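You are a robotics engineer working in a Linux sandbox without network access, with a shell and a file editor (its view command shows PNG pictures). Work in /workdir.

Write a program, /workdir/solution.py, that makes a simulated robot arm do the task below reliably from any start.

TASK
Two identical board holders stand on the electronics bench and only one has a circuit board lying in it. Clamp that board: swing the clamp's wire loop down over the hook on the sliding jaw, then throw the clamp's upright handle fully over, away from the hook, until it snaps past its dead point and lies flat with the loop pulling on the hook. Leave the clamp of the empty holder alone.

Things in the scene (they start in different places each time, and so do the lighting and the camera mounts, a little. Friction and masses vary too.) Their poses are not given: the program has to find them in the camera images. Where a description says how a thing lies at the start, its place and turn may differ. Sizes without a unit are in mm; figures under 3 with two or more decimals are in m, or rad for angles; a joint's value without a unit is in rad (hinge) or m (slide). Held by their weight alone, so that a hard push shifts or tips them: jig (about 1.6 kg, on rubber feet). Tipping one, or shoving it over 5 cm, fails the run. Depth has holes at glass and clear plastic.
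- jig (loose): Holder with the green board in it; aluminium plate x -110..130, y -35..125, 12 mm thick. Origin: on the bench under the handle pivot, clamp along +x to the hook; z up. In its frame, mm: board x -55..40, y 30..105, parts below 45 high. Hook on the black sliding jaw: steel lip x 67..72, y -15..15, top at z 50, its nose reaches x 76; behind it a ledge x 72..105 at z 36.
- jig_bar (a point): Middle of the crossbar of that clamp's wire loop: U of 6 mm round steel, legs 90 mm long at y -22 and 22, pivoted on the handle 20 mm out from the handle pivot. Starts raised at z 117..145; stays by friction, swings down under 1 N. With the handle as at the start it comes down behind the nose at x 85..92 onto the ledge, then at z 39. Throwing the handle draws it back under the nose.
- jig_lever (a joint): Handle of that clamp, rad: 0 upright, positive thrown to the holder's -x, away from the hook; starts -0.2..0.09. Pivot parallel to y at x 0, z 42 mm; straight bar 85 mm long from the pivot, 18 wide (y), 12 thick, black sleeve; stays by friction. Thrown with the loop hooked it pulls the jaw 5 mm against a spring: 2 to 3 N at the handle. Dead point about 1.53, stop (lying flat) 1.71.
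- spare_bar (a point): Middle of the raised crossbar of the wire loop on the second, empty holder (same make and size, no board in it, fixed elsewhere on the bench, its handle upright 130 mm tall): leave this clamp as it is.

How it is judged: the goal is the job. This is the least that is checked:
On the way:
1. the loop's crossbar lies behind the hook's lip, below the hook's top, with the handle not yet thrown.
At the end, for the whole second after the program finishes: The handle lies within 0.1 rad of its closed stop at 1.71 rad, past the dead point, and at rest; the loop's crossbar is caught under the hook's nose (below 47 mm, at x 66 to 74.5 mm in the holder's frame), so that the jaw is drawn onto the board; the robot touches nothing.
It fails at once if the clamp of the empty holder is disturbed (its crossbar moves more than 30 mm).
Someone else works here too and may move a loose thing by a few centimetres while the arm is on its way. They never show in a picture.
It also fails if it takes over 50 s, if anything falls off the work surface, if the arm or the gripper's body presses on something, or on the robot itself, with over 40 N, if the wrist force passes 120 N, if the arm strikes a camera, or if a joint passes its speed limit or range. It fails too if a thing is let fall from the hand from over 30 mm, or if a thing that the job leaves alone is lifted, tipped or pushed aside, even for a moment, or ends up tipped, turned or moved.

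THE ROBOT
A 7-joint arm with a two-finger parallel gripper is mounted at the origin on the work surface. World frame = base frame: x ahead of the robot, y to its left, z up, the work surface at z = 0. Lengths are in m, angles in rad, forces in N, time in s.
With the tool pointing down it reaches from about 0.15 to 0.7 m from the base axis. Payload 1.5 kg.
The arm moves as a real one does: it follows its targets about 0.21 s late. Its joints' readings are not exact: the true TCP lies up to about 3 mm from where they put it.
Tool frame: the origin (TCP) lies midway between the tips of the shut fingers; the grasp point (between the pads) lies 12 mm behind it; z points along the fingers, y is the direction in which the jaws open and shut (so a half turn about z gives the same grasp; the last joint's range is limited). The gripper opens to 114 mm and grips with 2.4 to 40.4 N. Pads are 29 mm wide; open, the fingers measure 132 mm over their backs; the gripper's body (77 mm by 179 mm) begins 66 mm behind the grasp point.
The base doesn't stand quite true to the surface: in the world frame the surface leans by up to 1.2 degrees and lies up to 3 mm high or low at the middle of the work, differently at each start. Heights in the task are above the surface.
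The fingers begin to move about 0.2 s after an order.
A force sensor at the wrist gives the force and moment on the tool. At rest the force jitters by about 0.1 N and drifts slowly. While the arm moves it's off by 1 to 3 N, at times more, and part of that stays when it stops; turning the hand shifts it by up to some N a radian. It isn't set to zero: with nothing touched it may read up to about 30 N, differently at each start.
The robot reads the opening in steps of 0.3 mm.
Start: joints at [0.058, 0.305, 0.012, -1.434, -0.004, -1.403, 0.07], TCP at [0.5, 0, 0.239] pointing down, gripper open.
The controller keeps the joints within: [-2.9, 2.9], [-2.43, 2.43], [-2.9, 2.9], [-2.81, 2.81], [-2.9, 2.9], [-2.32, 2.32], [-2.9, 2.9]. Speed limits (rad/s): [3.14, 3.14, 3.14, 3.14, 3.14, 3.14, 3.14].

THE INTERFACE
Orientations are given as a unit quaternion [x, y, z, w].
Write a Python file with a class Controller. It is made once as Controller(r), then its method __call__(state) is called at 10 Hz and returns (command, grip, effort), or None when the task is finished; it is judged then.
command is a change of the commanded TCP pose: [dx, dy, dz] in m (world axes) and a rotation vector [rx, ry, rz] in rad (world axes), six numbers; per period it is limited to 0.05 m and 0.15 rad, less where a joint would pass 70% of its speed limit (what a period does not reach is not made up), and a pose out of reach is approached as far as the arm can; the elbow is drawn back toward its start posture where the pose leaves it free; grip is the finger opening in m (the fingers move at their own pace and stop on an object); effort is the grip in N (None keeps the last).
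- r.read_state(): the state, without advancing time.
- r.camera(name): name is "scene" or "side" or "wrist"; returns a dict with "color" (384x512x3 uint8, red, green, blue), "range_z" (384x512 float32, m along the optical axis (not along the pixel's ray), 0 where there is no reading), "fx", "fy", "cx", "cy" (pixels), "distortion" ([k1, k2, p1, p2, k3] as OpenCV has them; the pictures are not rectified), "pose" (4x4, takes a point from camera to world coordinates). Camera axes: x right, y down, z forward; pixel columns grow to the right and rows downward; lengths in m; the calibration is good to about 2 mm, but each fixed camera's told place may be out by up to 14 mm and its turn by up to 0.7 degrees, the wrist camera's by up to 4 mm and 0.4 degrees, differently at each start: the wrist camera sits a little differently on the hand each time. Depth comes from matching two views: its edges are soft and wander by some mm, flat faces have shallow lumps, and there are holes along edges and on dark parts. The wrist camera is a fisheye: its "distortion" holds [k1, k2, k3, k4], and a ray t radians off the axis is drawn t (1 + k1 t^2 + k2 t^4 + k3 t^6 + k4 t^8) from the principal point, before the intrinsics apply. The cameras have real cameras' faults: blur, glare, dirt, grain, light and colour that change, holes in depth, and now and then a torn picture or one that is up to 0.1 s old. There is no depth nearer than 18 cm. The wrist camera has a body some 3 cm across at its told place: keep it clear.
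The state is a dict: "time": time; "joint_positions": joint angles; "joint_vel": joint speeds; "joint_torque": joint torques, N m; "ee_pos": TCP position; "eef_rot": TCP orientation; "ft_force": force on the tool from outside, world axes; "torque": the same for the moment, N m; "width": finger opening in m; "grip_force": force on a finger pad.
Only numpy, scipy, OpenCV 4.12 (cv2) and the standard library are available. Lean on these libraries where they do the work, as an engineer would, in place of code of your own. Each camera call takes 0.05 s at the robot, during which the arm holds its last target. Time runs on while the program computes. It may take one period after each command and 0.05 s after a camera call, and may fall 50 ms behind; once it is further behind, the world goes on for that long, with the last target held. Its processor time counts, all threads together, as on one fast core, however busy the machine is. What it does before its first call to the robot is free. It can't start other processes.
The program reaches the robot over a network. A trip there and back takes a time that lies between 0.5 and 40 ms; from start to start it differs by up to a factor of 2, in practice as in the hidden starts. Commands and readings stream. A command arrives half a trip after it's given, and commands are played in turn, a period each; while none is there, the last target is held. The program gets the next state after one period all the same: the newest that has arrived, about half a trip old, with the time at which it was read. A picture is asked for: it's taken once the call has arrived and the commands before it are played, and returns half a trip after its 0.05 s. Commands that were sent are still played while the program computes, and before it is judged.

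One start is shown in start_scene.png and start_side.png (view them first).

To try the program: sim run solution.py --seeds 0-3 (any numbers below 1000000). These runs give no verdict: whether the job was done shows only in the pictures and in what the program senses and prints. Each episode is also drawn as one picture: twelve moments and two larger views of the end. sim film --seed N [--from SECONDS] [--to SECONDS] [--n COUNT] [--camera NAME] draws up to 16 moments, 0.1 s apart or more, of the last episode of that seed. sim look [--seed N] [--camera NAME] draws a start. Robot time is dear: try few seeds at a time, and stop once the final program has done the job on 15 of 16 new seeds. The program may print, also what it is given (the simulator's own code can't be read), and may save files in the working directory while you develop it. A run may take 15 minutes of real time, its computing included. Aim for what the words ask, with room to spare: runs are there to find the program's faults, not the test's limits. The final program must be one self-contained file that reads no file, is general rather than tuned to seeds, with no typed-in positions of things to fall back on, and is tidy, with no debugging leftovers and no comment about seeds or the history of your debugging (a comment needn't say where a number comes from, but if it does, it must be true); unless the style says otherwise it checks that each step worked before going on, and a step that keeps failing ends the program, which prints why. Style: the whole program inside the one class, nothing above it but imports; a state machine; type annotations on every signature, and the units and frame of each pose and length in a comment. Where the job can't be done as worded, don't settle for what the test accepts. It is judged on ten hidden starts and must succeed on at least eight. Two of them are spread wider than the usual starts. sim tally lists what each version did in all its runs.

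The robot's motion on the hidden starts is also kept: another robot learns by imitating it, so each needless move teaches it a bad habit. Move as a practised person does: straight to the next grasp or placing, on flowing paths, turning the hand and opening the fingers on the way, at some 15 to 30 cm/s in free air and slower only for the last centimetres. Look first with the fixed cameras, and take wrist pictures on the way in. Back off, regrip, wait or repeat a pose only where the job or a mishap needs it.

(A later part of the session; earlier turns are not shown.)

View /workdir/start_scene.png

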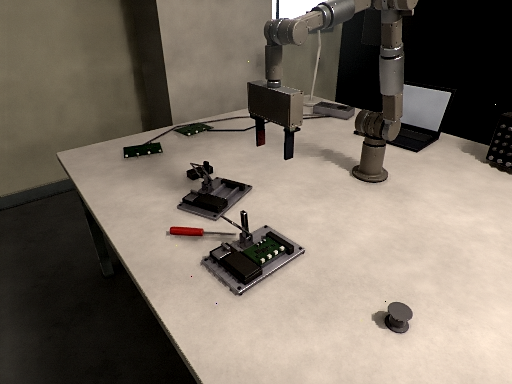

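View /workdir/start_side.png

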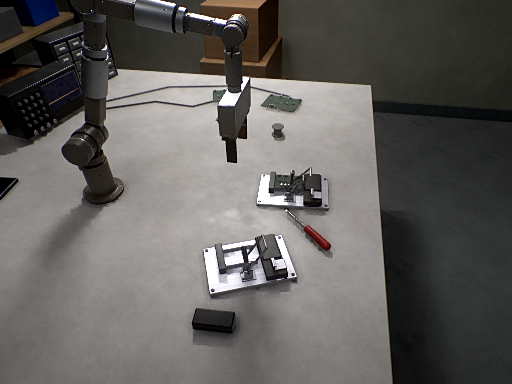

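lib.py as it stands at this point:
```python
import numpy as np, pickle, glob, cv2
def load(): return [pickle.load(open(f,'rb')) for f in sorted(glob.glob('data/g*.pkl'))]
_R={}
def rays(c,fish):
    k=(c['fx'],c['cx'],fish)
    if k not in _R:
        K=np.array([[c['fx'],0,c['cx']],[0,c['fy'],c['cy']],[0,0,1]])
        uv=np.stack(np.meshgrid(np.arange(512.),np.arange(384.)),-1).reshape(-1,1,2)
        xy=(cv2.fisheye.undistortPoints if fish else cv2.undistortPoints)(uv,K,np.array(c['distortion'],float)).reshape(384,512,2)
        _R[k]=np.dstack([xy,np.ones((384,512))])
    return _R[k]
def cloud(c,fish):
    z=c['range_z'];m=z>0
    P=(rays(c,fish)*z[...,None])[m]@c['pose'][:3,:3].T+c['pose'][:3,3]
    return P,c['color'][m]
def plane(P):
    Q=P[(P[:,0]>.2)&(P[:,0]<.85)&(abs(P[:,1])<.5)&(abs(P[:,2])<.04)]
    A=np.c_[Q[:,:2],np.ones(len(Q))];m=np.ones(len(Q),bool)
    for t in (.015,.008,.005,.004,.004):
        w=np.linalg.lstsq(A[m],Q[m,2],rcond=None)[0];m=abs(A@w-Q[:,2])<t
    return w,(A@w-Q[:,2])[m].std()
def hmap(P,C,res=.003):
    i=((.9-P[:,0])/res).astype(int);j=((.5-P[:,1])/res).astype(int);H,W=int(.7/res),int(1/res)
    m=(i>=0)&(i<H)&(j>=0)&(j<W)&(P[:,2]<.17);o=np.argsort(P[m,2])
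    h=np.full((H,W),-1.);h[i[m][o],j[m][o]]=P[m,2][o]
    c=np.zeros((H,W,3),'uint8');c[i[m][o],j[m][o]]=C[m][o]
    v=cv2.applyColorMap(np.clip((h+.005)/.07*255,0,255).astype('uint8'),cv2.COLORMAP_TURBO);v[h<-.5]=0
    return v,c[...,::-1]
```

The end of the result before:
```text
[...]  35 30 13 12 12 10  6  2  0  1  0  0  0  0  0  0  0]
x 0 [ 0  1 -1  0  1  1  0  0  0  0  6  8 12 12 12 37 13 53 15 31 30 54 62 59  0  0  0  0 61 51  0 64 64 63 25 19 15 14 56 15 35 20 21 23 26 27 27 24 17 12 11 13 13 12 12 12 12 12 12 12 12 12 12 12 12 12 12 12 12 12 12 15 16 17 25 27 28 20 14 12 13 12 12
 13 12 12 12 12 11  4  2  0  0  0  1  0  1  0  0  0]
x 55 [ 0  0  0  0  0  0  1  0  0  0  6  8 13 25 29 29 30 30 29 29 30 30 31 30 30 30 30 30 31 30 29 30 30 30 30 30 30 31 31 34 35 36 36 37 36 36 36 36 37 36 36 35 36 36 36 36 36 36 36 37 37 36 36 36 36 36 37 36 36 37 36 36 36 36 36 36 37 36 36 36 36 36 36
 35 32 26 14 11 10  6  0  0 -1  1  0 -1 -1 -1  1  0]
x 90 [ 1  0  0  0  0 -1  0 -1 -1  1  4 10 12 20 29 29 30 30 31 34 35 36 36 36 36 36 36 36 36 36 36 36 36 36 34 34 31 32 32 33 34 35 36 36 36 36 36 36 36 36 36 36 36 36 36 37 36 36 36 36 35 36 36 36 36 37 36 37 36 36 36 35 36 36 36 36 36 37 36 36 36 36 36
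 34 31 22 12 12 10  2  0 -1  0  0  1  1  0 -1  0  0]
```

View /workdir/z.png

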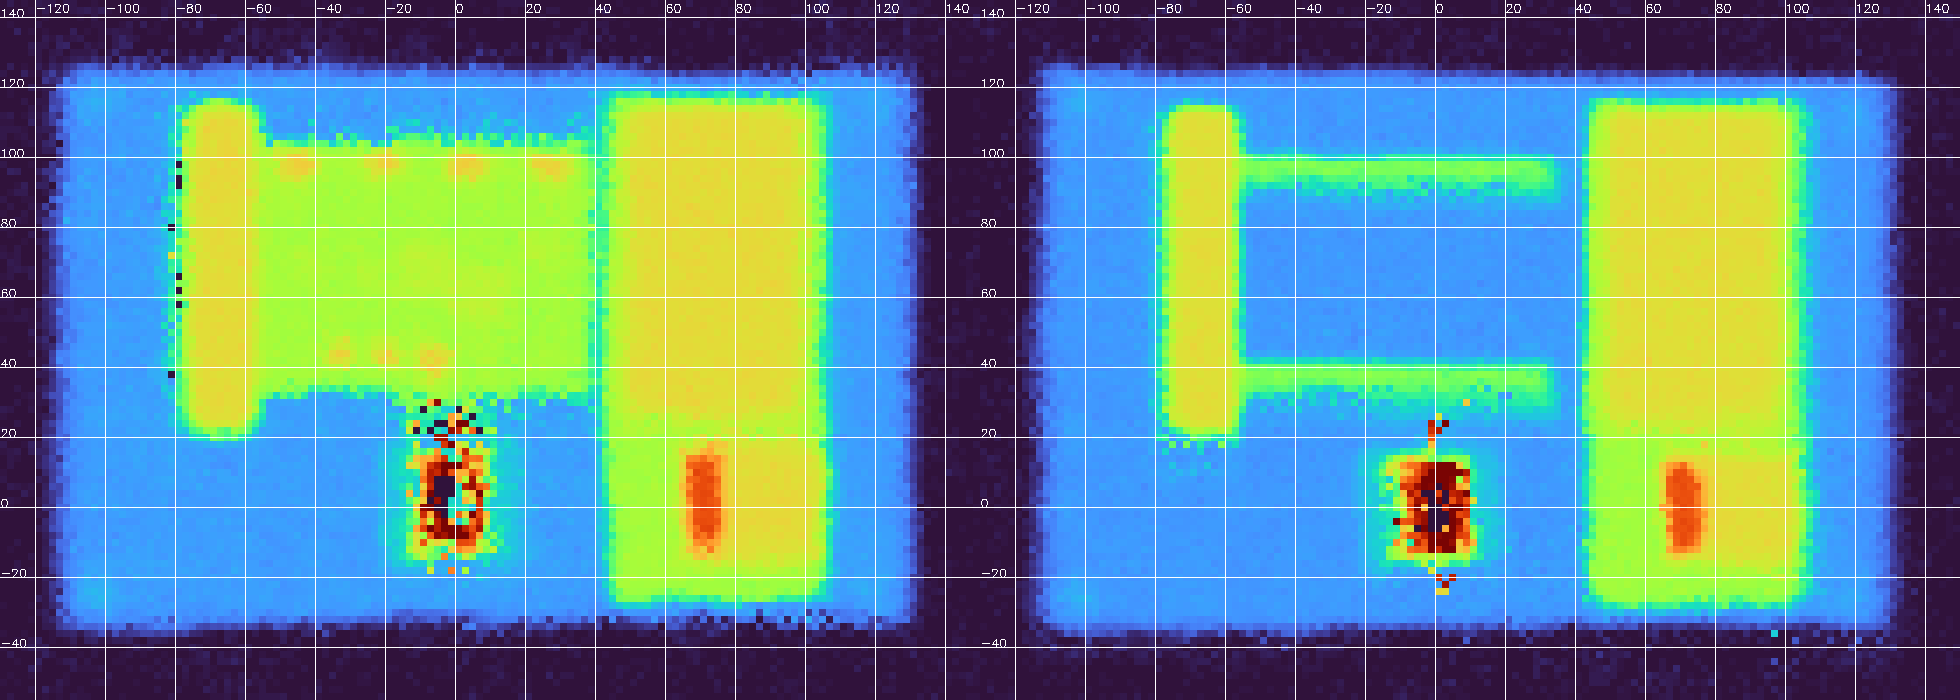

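```bash
cd /workdir; python3 -c "
from lib import *
from scipy.spatial.transform import Rotation as R
np.set_printoptions(precision=4,suppress=True)
D=load();ims=[]
for d in D:
  s=d['st'];r=R.from_quat(s['eef_rot']).as_matrix();c=d['wrist'];T=c['pose']
  print(s['ee_pos'],r.T@(T[:3,3]-s['ee_pos']),R.from_matrix(r.T@T[:3,:3]).as_euler('xyz'),c['fx'],c['cx'],c['cy'],s['width'])
  K=np.array([[c['fx'],0,c['cx']],[0,c['fy'],c['cy']],[0,0,1]])
  Q=np.array([[x,y*w,z] for y in(-1,1) for x in(-.0145,.0145) for w in (.057,.066) for z in (0,)])@r.T+s['ee_pos']
  uv=cv2.fisheye.projectPoints(((Q-T[:3,3])@T[:3,:3])[None],np.zeros(3),np.zeros(3),K,c['distortion'])[0][0]
  im=c['color'][195:300,100:410,::-1].astype(float);im=(255*(im/im.max())**.6).astype('uint8')
  im=cv2.resize(im,None,fx=3,fy=3,interpolation=cv2.INTER_CUBIC)
  for u in uv: cv2.circle(im,tuple(((u-[100,195]+.5)*3).astype(int).tolist()),2,(0,255,0),-1)
  ims.append(im)
cv2.imwrite('z.png',cv2.vconcat([cv2.hconcat(ims[i:i+2]) for i in range(0,12,2)]))
"
```

View /workdir/z.png

```text
[0.499  0.0036 0.2344] [ 0.0778  0.0028 -0.1661] [-0.2806  0.0005  1.5707] 212.11599999999999 252.66799999999998 190.9 0.11416299999999999
[0.4977 0.0036 0.2365] [ 0.0778  0.0028 -0.1662] [-0.2802  0.0005  1.5706] 212.11599999999999 252.66799999999998 190.9 0.11416299999999999
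[0.4987 0.0038 0.2365] [ 0.0778  0.0028 -0.1662] [-0.2802  0.0002  1.5707] 212.11599999999999 252.66799999999998 190.9 0.11416299999999999
[0.5009 0.0038 0.2382] [ 0.0778  0.0028 -0.1662] [-0.2801  0.0005  1.5706] 212.11599999999999 252.66799999999998 190.9 0.11416299999999999
[0.5004 0.002  0.2382] [ 0.0778  0.0028 -0.1662] [-0.2801  0.0004  1.5707] 212.11599999999999 252.66799999999998 190.9 0.11416299999999999
[0.5    0.0038 0.2382] [ 0.0778  0.0028 -0.1662] [-0.2801  0.0004  1.5707] 212.11599999999999 252.66799999999998 190.9 0.11416299999999999
[0.5009 0.0041 0.2382] [ 0.0778  0.0028 -0.1662] [-0.2801  0.0006  1.5707] 212.11599999999999 252.66799999999998 190.9 0.11416299999999999
[0.4984 0.0038 0.2365] [ 0.0778  0.003  -0.1662] [-0.2802  0.0006  1.5709] 212.11599999999999 252.66799999999998 190.9 0.11416299999999999
[0.4987 0.003  0.2365] [ 0.0778  0.0028 -0.1662] [-0.2803  0.0006  1.5705] 212.11599999999999 252.66799999999998 190.9 0.11416299999999999
[0.4997 0.0025 0.2383] [ 0.0778  0.0033 -0.1662] [-0.2802  0.0005  1.5714] 212.11599999999999 252.66799999999998 190.9 0.11416299999999999
[0.4987 0.0036 0.2365] [ 0.0778  0.0027 -0.1662] [-0.2802  0.0005  1.5704] 212.11599999999999 252.66799999999998 190.9 0.11416299999999999
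[0.5001 0.0019 0.2383] [ 0.0778  0.0036 -0.1662] [-0.2802  0.0008  1.5719] 212.11599999999999 252.66799999999998 190.9 0.11416299999999999
```

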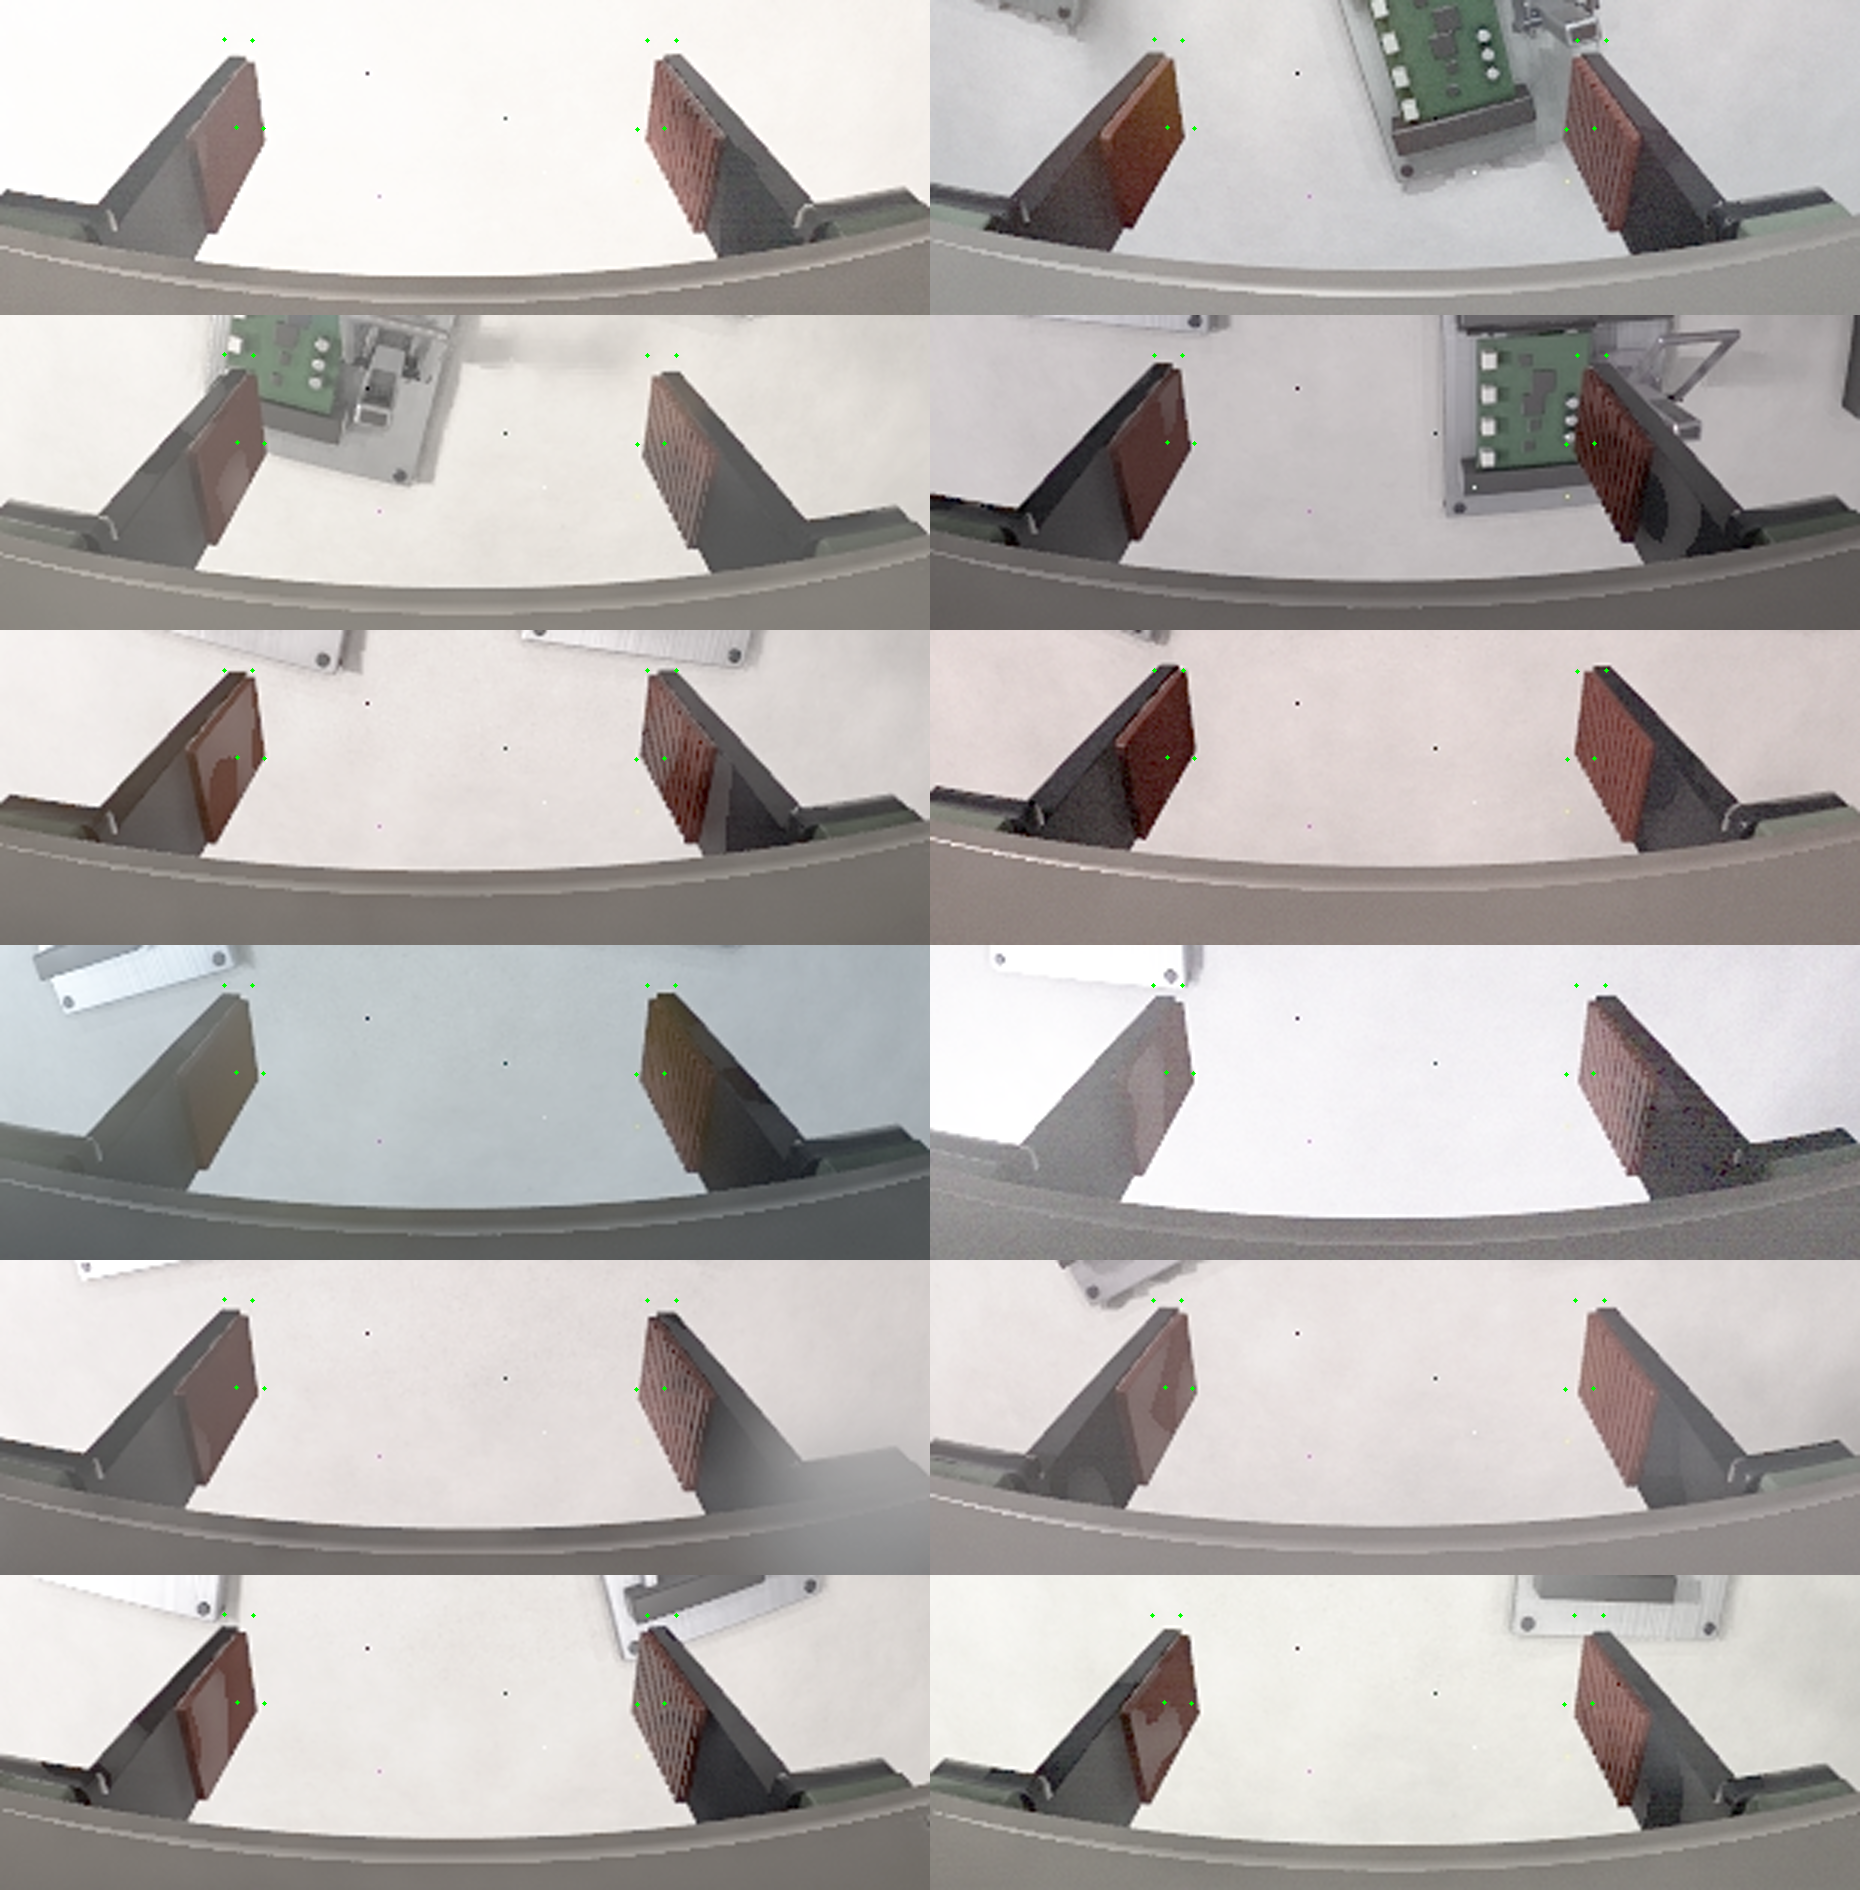

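```bash
cd /workdir; cat > solution.py <<'E'
from typing import Any, Optional

import cv2
import numpy as np
from scipy import ndimage
from scipy.interpolate import BPoly
from scipy.optimize import least_squares
from scipy.spatial.transform import Rotation


class Controller:
    PERIOD = 0.1
    SOLIDS = np.array([
        [-110, 130, -35, 125, 12],
        [45, 105, -25, 115, 30],
        [48, 102, 25, 113, 36],
        [72, 105, -15, 15, 36],
        [67, 76, -15, 15, 50],
        [-77, -55, 22, 114, 36],
        [-10, 10, -14, 14, 50],
        [-55, 40, 30, 105, 31],
    ]) / 1000
    PIVOT = np.array([0.0, 0.042])
    CRANK = 0.020
    LOOP_LENGTH = 0.090
    WIRE_RADIUS = 0.003
    LOOP_DOWN = -0.258
    HANDLE_HALF = 0.006
    HANDLE_TOP = 0.128
    HANDLE_STOP = 1.71
    FINGER_HALF = 0.0135
    STRADDLE = 0.039
    TOOL_DOWN = Rotation.from_quat([1.0, 0.0, 0.0, 0.0])
    CELL = 0.006
    GRID_ORIGIN = np.array([0.0, -0.69])
    GRID_SHAPE = (170, 230)
    FIELD_ORIGIN = np.array([-0.135, -0.06, -0.01])
    FIELD_CELL = 0.002
    YAWS = np.radians(np.arange(-180, 180, 7.5))

    def __init__(self, r):
        self.robot = r
        self.field = self._distance_field()
        self.templates = [self._template(y) for y in self.YAWS]
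        self.rays = {}
        self.phase = "survey"
        self.grip = self.STRADDLE
        self.speed = 0.0
        self.loop = None
        self.handle = 0.0
        self.ticks = 0

    def __call__(self, state):
        self.state = state
        if self.phase == "survey":
            self.pos = np.array(state["ee_pos"], float)
            self.rot = Rotation.from_quat(state["eef_rot"])
        while True:
            phase = getattr(self, "_" + self.phase)()
            if phase == self.phase: break
            self.phase = phase; self.ticks = 0
            if phase == "done": return None
        self.ticks += 1
        return self._advance(), self.grip, 20.0

    def _survey(self):
        self.holder = self._find_holder()
        self._plan_approach()
        return "approach"

    def _approach(self):
        if self.ticks % 3 == 2 or self._arrived():
            arrived = self._arrived()
            shift = self._look()
            if arrived and shift < 0.003:
                self._plan_swing()
                return "swing"
            self._plan_approach()
        return "approach"

    def _swing(self):
        if not self._arrived():
            self.f0 = self.state["ft_force"]
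            return "swing"
        self._plan(np.array([self._local() - [0, 0, 0.008]]), 0.01, 0.01)
        return "seat"

    def _seat(self):
        if self.state["ft_force"][2] - self.f0[2] < 5 and not self._arrived():
            return "seat"
        a = self._local(); b = self._throw_point(np.array([-0.35]))[0] + [0.005, 0, 0]
        self.speed = 0
        self._plan(self._curve(a, a + [0, 0, 0.04], b + [0.01, 0, 0], b), 0.15, 0.05)
        return "lift"

    def _lift(self):
        if self.ticks == 1: self.grip = 0.0
        if not self._arrived(): return "lift"
        self._look()
        th = np.linspace(-0.2, self.HANDLE_STOP - 0.06, 60)
        self._plan(self._throw_point(th), 0.08, 0.01)
        return "throw"

    def _throw(self):
        if not self._arrived():
            self.f0 = self.state["ft_force"]
            return "throw"
        self._plan(np.array([self._local() - [0, 0, 0.008]]), 0.01, 0.01)
        return "press"

    def _press(self):
        if self.state["ft_force"][2] - self.f0[2] < 5 and not self._arrived():
            return "press"
        self.speed = 0
        self._plan(np.array([self._local() + [0, 0, 0.08]]), 0.2, 0.0)
        return "leave"

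    def _leave(self):
        if self.ticks < 12: return "leave"
        self._look()
        return "done"

    # paths
    def _local(self):
        return (self.pos - self.holder[:3, 3]) @ self.holder[:3, :3]

    def _curve(self, *points):
        return BPoly(np.array(points)[:, None, :], [0, 1])(np.linspace(0, 1, 40))

    def _loop_pivot(self):
        return self.PIVOT + self.CRANK * np.array([-np.sin(self.handle), np.cos(self.handle)])

    def _swing_point(self, angle):
        radius = np.interp(angle, [0.0, 0.7], [0.083, 0.073])
        edge = radius * np.cos(angle) - self.WIRE_RADIUS * np.sin(angle)
        touch = np.where(angle > 0, edge, edge - 2 * self.FINGER_HALF)
        height = touch * np.tan(angle) + self.WIRE_RADIUS / np.cos(angle)
        x, z = self._loop_pivot()
        return np.column_stack([x + edge - self.FINGER_HALF, 0 * angle, z + height])

    def _throw_point(self, angle):
        radius = np.interp(angle, [0.5, 1.5], [0.070, 0.080])
        x = -radius * np.sin(angle) + self.HANDLE_HALF * np.cos(angle)
        z = radius * np.cos(angle) + self.HANDLE_HALF * np.sin(angle)
        z += 2 * self.FINGER_HALF * np.tan(np.maximum(angle - np.pi / 2, 0))
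        return np.column_stack([x + self.FINGER_HALF, 0 * angle, self.PIVOT[1] + z])

    def _entry(self):
        loop = 1.18 if self.loop is None else self.loop
        entry = self._swing_point(np.array([loop + 0.2]))[0]
        top = self._loop_pivot()[1] + self.LOOP_LENGTH * np.sin(loop) + self.WIRE_RADIUS
        return np.array([entry[0] - 0.005, 0, max(top, self.HANDLE_TOP) + 0.015])

    def _plan_approach(self):
        a, b = self._local(), self._entry()
        rise = min(0.05, 0.5 * np.linalg.norm(b - a))
        self._plan(self._curve(a, b + [0, 0, rise], b), 0.25, 0.04)

    def _plan_swing(self):
        a = self._local()
        arc = self._swing_point(np.linspace(self.loop + 0.05, self.LOOP_DOWN + 0.08, 50))
        corner = self._swing_point(np.array([self.loop + 0.2]))[0]
        self._plan(np.vstack([self._curve(a, corner, arc[0]), arc]), 0.08, 0.01)

    def _plan(self, points, cruise, final):
        points = np.vstack([self.pos, points @ self.holder[:3, :3].T + self.holder[:3, 3]])
        along = np.r_[0, np.cumsum(np.linalg.norm(np.diff(points, axis=0), axis=1) + 1e-9)]
        turn = (Rotation.from_matrix(self.holder[:3, :3]) * self.TOOL_DOWN * self.rot.inv()).as_rotvec()
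        length = max(along[-1], 0.2 * np.linalg.norm(turn))
        share = np.linspace(0, 1, 200)
        s = share * length
        v = np.minimum(np.sqrt(self.speed ** 2 + 2 * 0.8 * s), np.sqrt(final ** 2 + 2 * 0.4 * (length - s)))
        v = np.minimum(v, cruise)
        self.times = np.r_[0, np.cumsum(2 * np.diff(s) / (v[1:] + v[:-1]))]
        self.speeds = v
        self.path = np.column_stack([np.interp(share * along[-1], along, p) for p in points.T])
        self.turn = (self.rot, turn)
        self.clock = 0.0

    def _arrived(self):
        return self.clock >= self.times[-1]

    def _advance(self):
        self.clock += self.PERIOD
        pos = np.array([np.interp(self.clock, self.times, p) for p in self.path.T])
        share = np.interp(self.clock, self.times, np.linspace(0, 1, len(self.times)))
        rot = Rotation.from_rotvec(share * self.turn[1]) * self.turn[0]
        command = np.r_[pos - self.pos, (rot * self.rot.inv()).as_rotvec()]
        self.speed = float(np.interp(self.clock, self.times, self.speeds))
        self.pos, self.rot = pos, rot
        return command

    # perception
    def _distance_field(self):
        axes = [o + self.FIELD_CELL * np.arange(n) for o, n in zip(self.FIELD_ORIGIN, (146, 106, 40))]
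        x, y, z = np.meshgrid(*axes, indexing="ij")
        field = z
        for x0, x1, y0, y1, top in self.SOLIDS:
            q = np.stack([np.maximum(x0 - x, x - x1), np.maximum(y0 - y, y - y1), z - top])
            field = np.minimum(field, np.linalg.norm(np.maximum(q, 0), axis=0) + np.minimum(q.max(0), 0))
        return field

    def _distance(self, points):
        return ndimage.map_coordinates(self.field, ((points - self.FIELD_ORIGIN) / self.FIELD_CELL).T, order=1, mode="nearest")

    def _template(self, yaw):
        u, v = np.meshgrid(*[self.CELL * np.arange(-32, 33)] * 2, indexing="ij")
        x, y = u * np.cos(yaw) + v * np.sin(yaw), v * np.cos(yaw) - u * np.sin(yaw)
        height = np.zeros_like(x)
        for x0, x1, y0, y1, top in self.SOLIDS:
            inside = (x > x0) & (x < x1) & (y > y0) & (y < y1)
            height[inside] = np.maximum(height[inside], top)
        height[np.hypot(x, y) < 0.015] = 0.06
        weight = (abs(x - 0.01) < 0.14) & (abs(y - 0.045) < 0.10) & ~inside
        template = np.zeros_like(x)
        template[weight] = height[weight] - height[weight].mean()
        return (template / (template ** 2).sum()).astype(np.float32)

    def _cloud(self, name):
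        shot = self.robot.camera(name)
        if name not in self.rays:
            matrix = np.array([[shot["fx"], 0, shot["cx"]], [0, shot["fy"], shot["cy"]], [0, 0, 1]])
            rows, columns = shot["range_z"].shape
            pixels = np.stack(np.meshgrid(np.arange(0.0, columns, 2), np.arange(0.0, rows, 2)), -1).reshape(-1, 1, 2)
            undistort = cv2.fisheye.undistortPoints if name == "wrist" else cv2.undistortPoints
            xy = undistort(pixels, matrix, np.array(shot["distortion"], float)).reshape(-1, 2)
            self.rays[name] = np.column_stack([xy, np.ones(len(xy))])
        depth = shot["range_z"][::2, ::2].ravel()
        valid = depth > 0.192
        pose = np.asarray(shot["pose"])
        points = (self.rays[name][valid] * depth[valid, None]) @ pose[:3, :3].T + pose[:3, 3]
        points = points[(np.hypot(points[:, 0] - 0.5, points[:, 1]) < 0.6) & (points[:, 2] > -0.06) & (points[:, 2] < 0.19)]
        low = points[(points[:, 2] < 0.06) & (np.hypot(points[:, 0] - 0.5, points[:, 1]) < 0.4)][::4]
        design = np.column_stack([low[:, :2], np.ones(len(low))])
        plane = np.array([0, 0, np.median(low[:, 2])])
        for band in (0.015, 0.008, 0.005, 0.004, 0.003):
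            near = abs(design @ plane - low[:, 2]) < band
            plane = np.linalg.lstsq(design[near], low[near, 2], rcond=None)[0]
        bench = np.eye(4)
        bench[:3, :3] = Rotation.from_rotvec([plane[1], -plane[0], 0]).as_matrix()
        bench[2, 3] = plane[2]
        return self._into(bench, points), bench

    def _into(self, pose, points):
        return (points - pose[:3, 3]) @ pose[:3, :3]

    def _planar(self, place):
        pose = np.eye(4)
        c, s = np.cos(place[2]), np.sin(place[2])
        pose[:2] = [[c, -s, 0, place[0]], [s, c, 0, place[1]]]
        return pose

    def _height_map(self, points):
        cells = np.rint((points[:, :2] - self.GRID_ORIGIN) / self.CELL).astype(int)
        keep = ((cells >= 0) & (cells < self.GRID_SHAPE)).all(1)
        index = np.ravel_multi_index(cells[keep].T, self.GRID_SHAPE)
        size = int(np.prod(self.GRID_SHAPE))
        count = np.bincount(index, minlength=size).reshape(self.GRID_SHAPE).astype(np.float32)
        total = np.bincount(index, np.minimum(points[keep, 2], 0.06), size).reshape(self.GRID_SHAPE).astype(np.float32)
        blur = lambda a: cv2.GaussianBlur(a, (0, 0), 0.7) + 1e-3 * cv2.GaussianBlur(a, (0, 0), 4)
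        return blur(total) / (blur(count) + 1e-6)

    def _scores(self, points, yaws):
        height = self._height_map(points)
        return np.array([cv2.filter2D(height, -1, self.templates[k], borderType=cv2.BORDER_CONSTANT) for k in yaws])

    def _best_near(self, scores, yaws, centre, reach):
        cell = np.rint((centre - self.GRID_ORIGIN) / self.CELL).astype(int)
        n = int(reach / self.CELL)
        low = np.maximum(cell - n, 0)
        window = scores[:, low[0]:cell[0] + n + 1, low[1]:cell[1] + n + 1]
        k, i, j = np.unravel_index(window.argmax(), window.shape)
        return np.r_[self.GRID_ORIGIN + self.CELL * (low + [i, j]), self.YAWS[yaws[k]]], float(window.max())

    def _board_height(self, local):
        inside = (abs(local[:, 0] + 0.008) < 0.033) & (abs(local[:, 1] - 0.068) < 0.016) & (local[:, 2] < 0.05)
        return float(np.median(local[inside, 2])) if inside.sum() >= 5 else np.nan

    def _find_holder(self):
        yaws = np.arange(len(self.YAWS))
        views = [self._cloud(name) for name in ("scene", "side")]
        scores = [self._scores(points, yaws) for points, _ in views]
        joint = sum(np.array([cv2.dilate(s, np.ones((5, 5))) for s in score]) for score in scores)
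        found = []
        for _ in range(2):
            k, i, j = np.unravel_index(joint.argmax(), joint.shape)
            centre = self.GRID_ORIGIN + self.CELL * np.array([i, j])
            near = np.arange(k - 1, k + 2) % len(yaws)
            places = [self._best_near(s[near], near, centre, 0.025) for s in scores]
            board = [self._board_height(self._into(self._planar(p), v[0])) for (p, _), v in zip(places, views)]
            print('cand', centre, self.YAWS[k], joint.max(), places, board)
            found.append((np.nanmean(board), np.r_[centre, self.YAWS[k]]))
            joint[:, max(i - 22, 0):i + 23, max(j - 22, 0):j + 23] = 0
        print('third', joint.max())
        return self._planar(max(found, key=lambda f: f[0])[1])

    def _look(self):
        points, bench = self._cloud("wrist")
        guess = np.linalg.inv(bench) @ self.holder
        k = int(np.rint((np.arctan2(guess[1, 0], guess[0, 0]) - self.YAWS[0]) / (self.YAWS[1] - self.YAWS[0])))
        yaws = np.arange(k - 3, k + 4) % len(self.YAWS)
        place, score = self._best_near(self._scores(points, yaws), yaws, guess[:2, 3], 0.08)
        local = self._into(self._planar(place), points)
        around = (abs(local[:, 0] - 0.01) < 0.14) & (abs(local[:, 1] - 0.045) < 0.10)
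        body = points[around & (local[:, 2] < 0.055)]
        body = body[::max(1, len(body) // 2500)]
        fit = least_squares(lambda p: self._distance(self._into(self._planar(p), body)), place,
                            loss="cauchy", f_scale=0.002, x_scale=[1, 1, 10], max_nfev=20, xtol=1e-5, ftol=1e-5)
        local = self._into(self._planar(fit.x), points[around])
        holder = bench @ self._planar(fit.x)
        shift = float(np.linalg.norm(holder[:3, 3] - self.holder[:3, 3]))
        self.holder = holder
        handle, nh = self._handle_angle(local)
        if nh > 4: self.handle = handle
        loop, nl = self._loop_angle(local)
        if nl > 15: self.loop = loop
        print('look', self.phase, holder[:3, 3].round(4), fit.x[2].round(3), 'score %.2f inl %.2f n %d nfev %d' % (score, (abs(fit.fun) < 0.003).mean(), len(body), fit.nfev),
              'board %.3f handle %.2f %d loop %.2f %d' % (self._board_height(local), handle, nh, loop, nl))
        return shift

    def _mode(self, angles, band):
        if not len(angles): return 0.0, 0
        close = abs(angles[:, None] - angles) < band
        best = close[close.sum(1).argmax()]
        return float(np.median(angles[best])), int(best.sum())

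    def _handle_angle(self, local):
        x, z = (local[:, ::2] - self.PIVOT).T
        radius = np.hypot(x, z)
        on = (abs(local[:, 1]) < 0.008) & (radius > 0.05) & (radius < 0.09) & (self._distance(local) > 0.008) & (x < 0.035)
        face = np.where(radius[on] < 0.081, self.HANDLE_HALF, 0) / radius[on]
        return self._mode(np.arctan2(-x[on], z[on]) + face, 0.06)

    def _loop_angle(self, local):
        x, z = (local[:, ::2] - self._loop_pivot()).T
        radius, side = np.hypot(x, z), abs(local[:, 1])
        legs = (abs(side - 0.022) < 0.004) & (radius > 0.035)
        bar = (side < 0.022) & (radius > 0.085)
        on = (legs | bar) & (radius < 0.095) & (x > 0) & (self._distance(local) > 0.004)
        return self._mode(np.arctan2(z[on], x[on]) - 0.002 / radius[on], 0.04)
E
cat > off.py <<'E'
from lib import *
import time
from solution import Controller
np.set_printoptions(precision=3,suppress=True)
cv2.setNumThreads(1)
class R:
    def camera(s,n): return s.d[n]
r=R();c=Controller(r)
for k,d in enumerate(load()):
    print('--',k);r.d=d;c.rays={};c.handle=0
    t=time.process_time();c.holder=c._find_holder();t1=time.process_time();c._look();t2=time.process_time();print('t %.3f %.3f'%(t1-t,t2-t1))
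E
OPENBLAS_NUM_THREADS=1 python3 off.py
```

```text
-- 0
cand [0.576 0.18 ] -0.2617993877991494 1.5539821 [(array([ 0.576,  0.174, -0.262]), 0.7873741984367371), (array([ 0.582,  0.192, -0.393]), 0.771121621131897)] [0.0328039441643198, 0.02884471345134267]
cand [ 0.588 -0.192] 0.1308996938995747 1.5522635 [(array([ 0.588, -0.198,  0.131]), 0.7181110382080078), (array([ 0.6  , -0.18 ,  0.131]), 0.8341524004936218)] [0.01582098857029156, 0.014779193580985674]
third 1.0031086
look survey [0.592 0.184 0.01 ] -0.289 score 0.85 inl 0.94 n 1913 nfev 8 board 0.031 handle 0.08 29 loop 1.06 40
t 0.233 0.035
-- 1
cand [0.54  0.216] -0.2617993877991494 1.5456066 [(array([ 0.552,  0.222, -0.262]), 0.8042105436325073), (array([ 0.552,  0.228, -0.262]), 0.7413961291313171)] [0.011349090088633568, 0.017502128777179358]
cand [0.09  0.036] -3.141592653589793 1.4739015 [(array([ 0.102,  0.048, -3.142]), 0.8216001391410828), (array([ 0.096,  0.036, -3.142]), 0.6523013114929199)] [-0.0015213361590144347, 0.00030208638744991733]
third 1.4663626
look survey [0.547 0.227 0.005] -0.289 score 0.87 inl 0.92 n 1875 nfev 7 board 0.013 handle -0.05 20 loop 0.87 30
t 0.219 0.035
-- 2
cand [ 0.57  -0.192] -0.2617993877991494 1.5152419 [(array([ 0.558, -0.192, -0.262]), 0.7060430645942688), (array([ 0.582, -0.18 , -0.262]), 0.809198796749115)] [0.013364734285329222, 0.02838671294676512]
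cand [0.438 0.054] -0.2617993877991494 1.5103533 [(array([ 0.432,  0.054, -0.262]), 0.7390007972717285), (array([ 0.45 ,  0.072, -0.393]), 0.7775654792785645)] [0.030796043377035183, 0.03540380019568931]
third 1.4997897
look survey [0.439 0.045 0.002] -0.24 score 0.89 inl 0.95 n 2640 nfev 7 board 0.031 handle -0.03 40 loop 0.95 34
t 0.216 0.037
-- 3
cand [0.09  0.036] -3.141592653589793 1.6127472 [(array([ 0.102,  0.048, -3.142]), 0.794339120388031), (array([ 0.102,  0.042, -3.142]), 0.8184080719947815)] [-0.00042018254651126464, -0.0003062701773473977]
cand [ 0.408 -0.162] 0.0 1.555128 [(array([ 0.414, -0.162,  0.   ]), 0.7602136135101318), (array([ 0.42, -0.15,  0.  ]), 0.7949143648147583)] [0.030992275852814416, nan]
third 1.4706647
look survey [ 0.416 -0.16  -0.001] 0.065 score 0.83 inl 0.96 n 1699 nfev 12 board 0.031 handle -0.18 19 loop 0.75 35
t 0.217 0.036
-- 4
cand [0.522 0.078] -0.2617993877991494 1.5564263 [(array([ 0.534,  0.09 , -0.262]), 0.8189369440078735), (array([ 0.534,  0.084, -0.262]), 0.7374893426895142)] [0.03080179419803073, 0.03436741603065405]
cand [ 0.522 -0.192] -0.1308996938995747 1.5185783 [(array([ 0.54 , -0.192,  0.   ]), 0.7332538962364197), (array([ 0.534, -0.18 , -0.131]), 0.7969658374786377)] [0.016552790141944072, 0.03562695700492438]
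third 1.0556684
look survey [0.541 0.09  0.002] -0.244 score 0.92 inl 0.95 n 2707 nfev 5 board 0.031 handle -0.04 29 loop 0.97 59
t 0.215 0.033
-- 5
cand [0.546 0.15 ] -0.39269908169872414 1.5368588 [(array([ 0.558,  0.144, -0.393]), 0.8112404346466064), (array([ 0.552,  0.162, -0.393]), 0.725618302822113)] [0.013232149330031018, 0.017398741004433046]
cand [ 0.564 -0.336] -0.1308996938995747 1.5202647 [(array([ 0.576, -0.342, -0.131]), 0.6908357739448547), (array([ 0.564, -0.324, -0.131]), 0.8294289708137512)] [0.03229083265341768, 0.03309035431657404]
third 1.3282075
look survey [ 0.579 -0.335 -0.009] -0.112 score 0.79 inl 0.92 n 1771 nfev 11 board 0.031 handle 0.09 5 loop 1.04 11
t 0.216 0.037
-- 6
cand [ 0.552 -0.18 ] -0.1308996938995747 1.5372385 [(array([ 0.552, -0.174, -0.131]), 0.7375412583351135), (array([ 0.564, -0.168, -0.131]), 0.79969722032547)] [0.03067296570329643, 0.03795116839310358]
cand [0.522 0.204] 0.2617993877991494 1.5030634 [(array([0.522, 0.216, 0.262]), 0.7786688208580017), (array([0.534, 0.216, 0.262]), 0.7243946194648743)] [0.013363126154490656, 0.016503543373710572]
third 1.1137815
look survey [ 0.572 -0.174  0.004] -0.145 score 0.88 inl 0.95 n 2947 nfev 10 board 0.031 handle -0.04 10 loop 0.85 47
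t 0.215 0.041
-- 7
cand [0.09  0.042] -3.141592653589793 1.6020072 [(array([ 0.102,  0.054, -3.142]), 0.8291686773300171), (array([ 0.102,  0.054, -3.142]), 0.7728384137153625)] [0.0033198491288963018, -6.28846185342469e-05]
cand [ 0.6   -0.198] -0.2617993877991494 1.5879655 [(array([ 0.612, -0.21 , -0.262]), 0.7460549473762512), (array([ 0.612, -0.186, -0.262]), 0.8419104814529419)] [0.012762714901123521, 0.025479489172479393]
third 1.4859306
look survey [ 0.609 -0.204  0.005] -0.202 score 0.88 inl 0.82 n 2843 nfev 8 board 0.012 handle 0.05 13 loop 0.93 44
t 0.214 0.038
-- 8
cand [0.558 0.162] 0.1308996938995747 1.5755646 [(array([0.57 , 0.168, 0.131]), 0.7975732088088989), (array([0.57 , 0.168, 0.262]), 0.7790090441703796)] [0.030885307745110765, 0.029626239897098124]
cand [ 0.576 -0.198] -0.2617993877991494 1.4698284 [(array([ 0.588, -0.192, -0.262]), 0.6976093649864197), (array([ 0.582, -0.186, -0.262]), 0.7722189426422119)] [0.014216250966722509, 0.0296163357747642]
third 1.3880792
look survey [0.567 0.179 0.002] 0.172 score 0.89 inl 0.92 n 2083 nfev 8 board 0.031 handle -0.05 20 loop 0.85 41
t 0.211 0.034
-- 9
cand [0.552 0.156] 0.5235987755982988 1.631427 [(array([0.558, 0.15 , 0.393]), 0.7634749412536621), (array([0.564, 0.168, 0.524]), 0.8708674907684326)] [0.011600739561881028, 0.014815571201516612]
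cand [ 0.57 -0.18] 0.2617993877991494 1.5643921 [(array([ 0.576, -0.186,  0.131]), 0.7497522830963135), (array([ 0.582, -0.168,  0.262]), 0.8293007612228394)] [0.028931878866458226, 0.029153596038416246]
third 1.1262603
look survey [ 0.593 -0.182  0.005] 0.182 score 0.89 inl 0.95 n 2984 nfev 13 board 0.031 handle -0.07 12 loop 0.87 47
t 0.217 0.046
-- 10
cand [ 0.516 -0.192] 0.2617993877991494 1.5824547 [(array([ 0.528, -0.186,  0.262]), 0.7200679779052734), (array([ 0.534, -0.18 ,  0.393]), 0.8695511817932129)] [0.014265795802331154, 0.013169942983707432]
cand [0.522 0.186] -0.2617993877991494 1.5325032 [(array([ 0.534,  0.192, -0.262]), 0.8154558539390564), (array([ 0.534,  0.198, -0.262]), 0.717047393321991)] [0.03166995760769696, 0.03154761611353965]
third 1.2581038
look survey [0.535 0.18  0.005] -0.206 score 0.87 inl 0.94 n 2187 nfev 6 board 0.031 handle 0.06 27 loop 1.07 41
t 0.215 0.032
-- 11
cand [0.606 0.06 ] -0.2617993877991494 1.6299962 [(array([ 0.612,  0.054, -0.262]), 0.817328929901123), (array([ 0.618,  0.072, -0.262]), 0.8126672506332397)] [0.030515613869450217, nan]
cand [ 0.51  -0.216] 0.0 1.5094862 [(array([ 0.516, -0.228,  0.   ]), 0.7209874987602234), (array([ 0.522, -0.204,  0.   ]), 0.7884986400604248)] [0.015479434406467686, 0.030382419027499535]
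third 1.2841291
look survey [ 0.613  0.064 -0.002] -0.281 score 0.92 inl 0.93 n 2728 nfev 8 board 0.031 handle -0.02 25 loop 0.91 58
t 0.215 0.038
```

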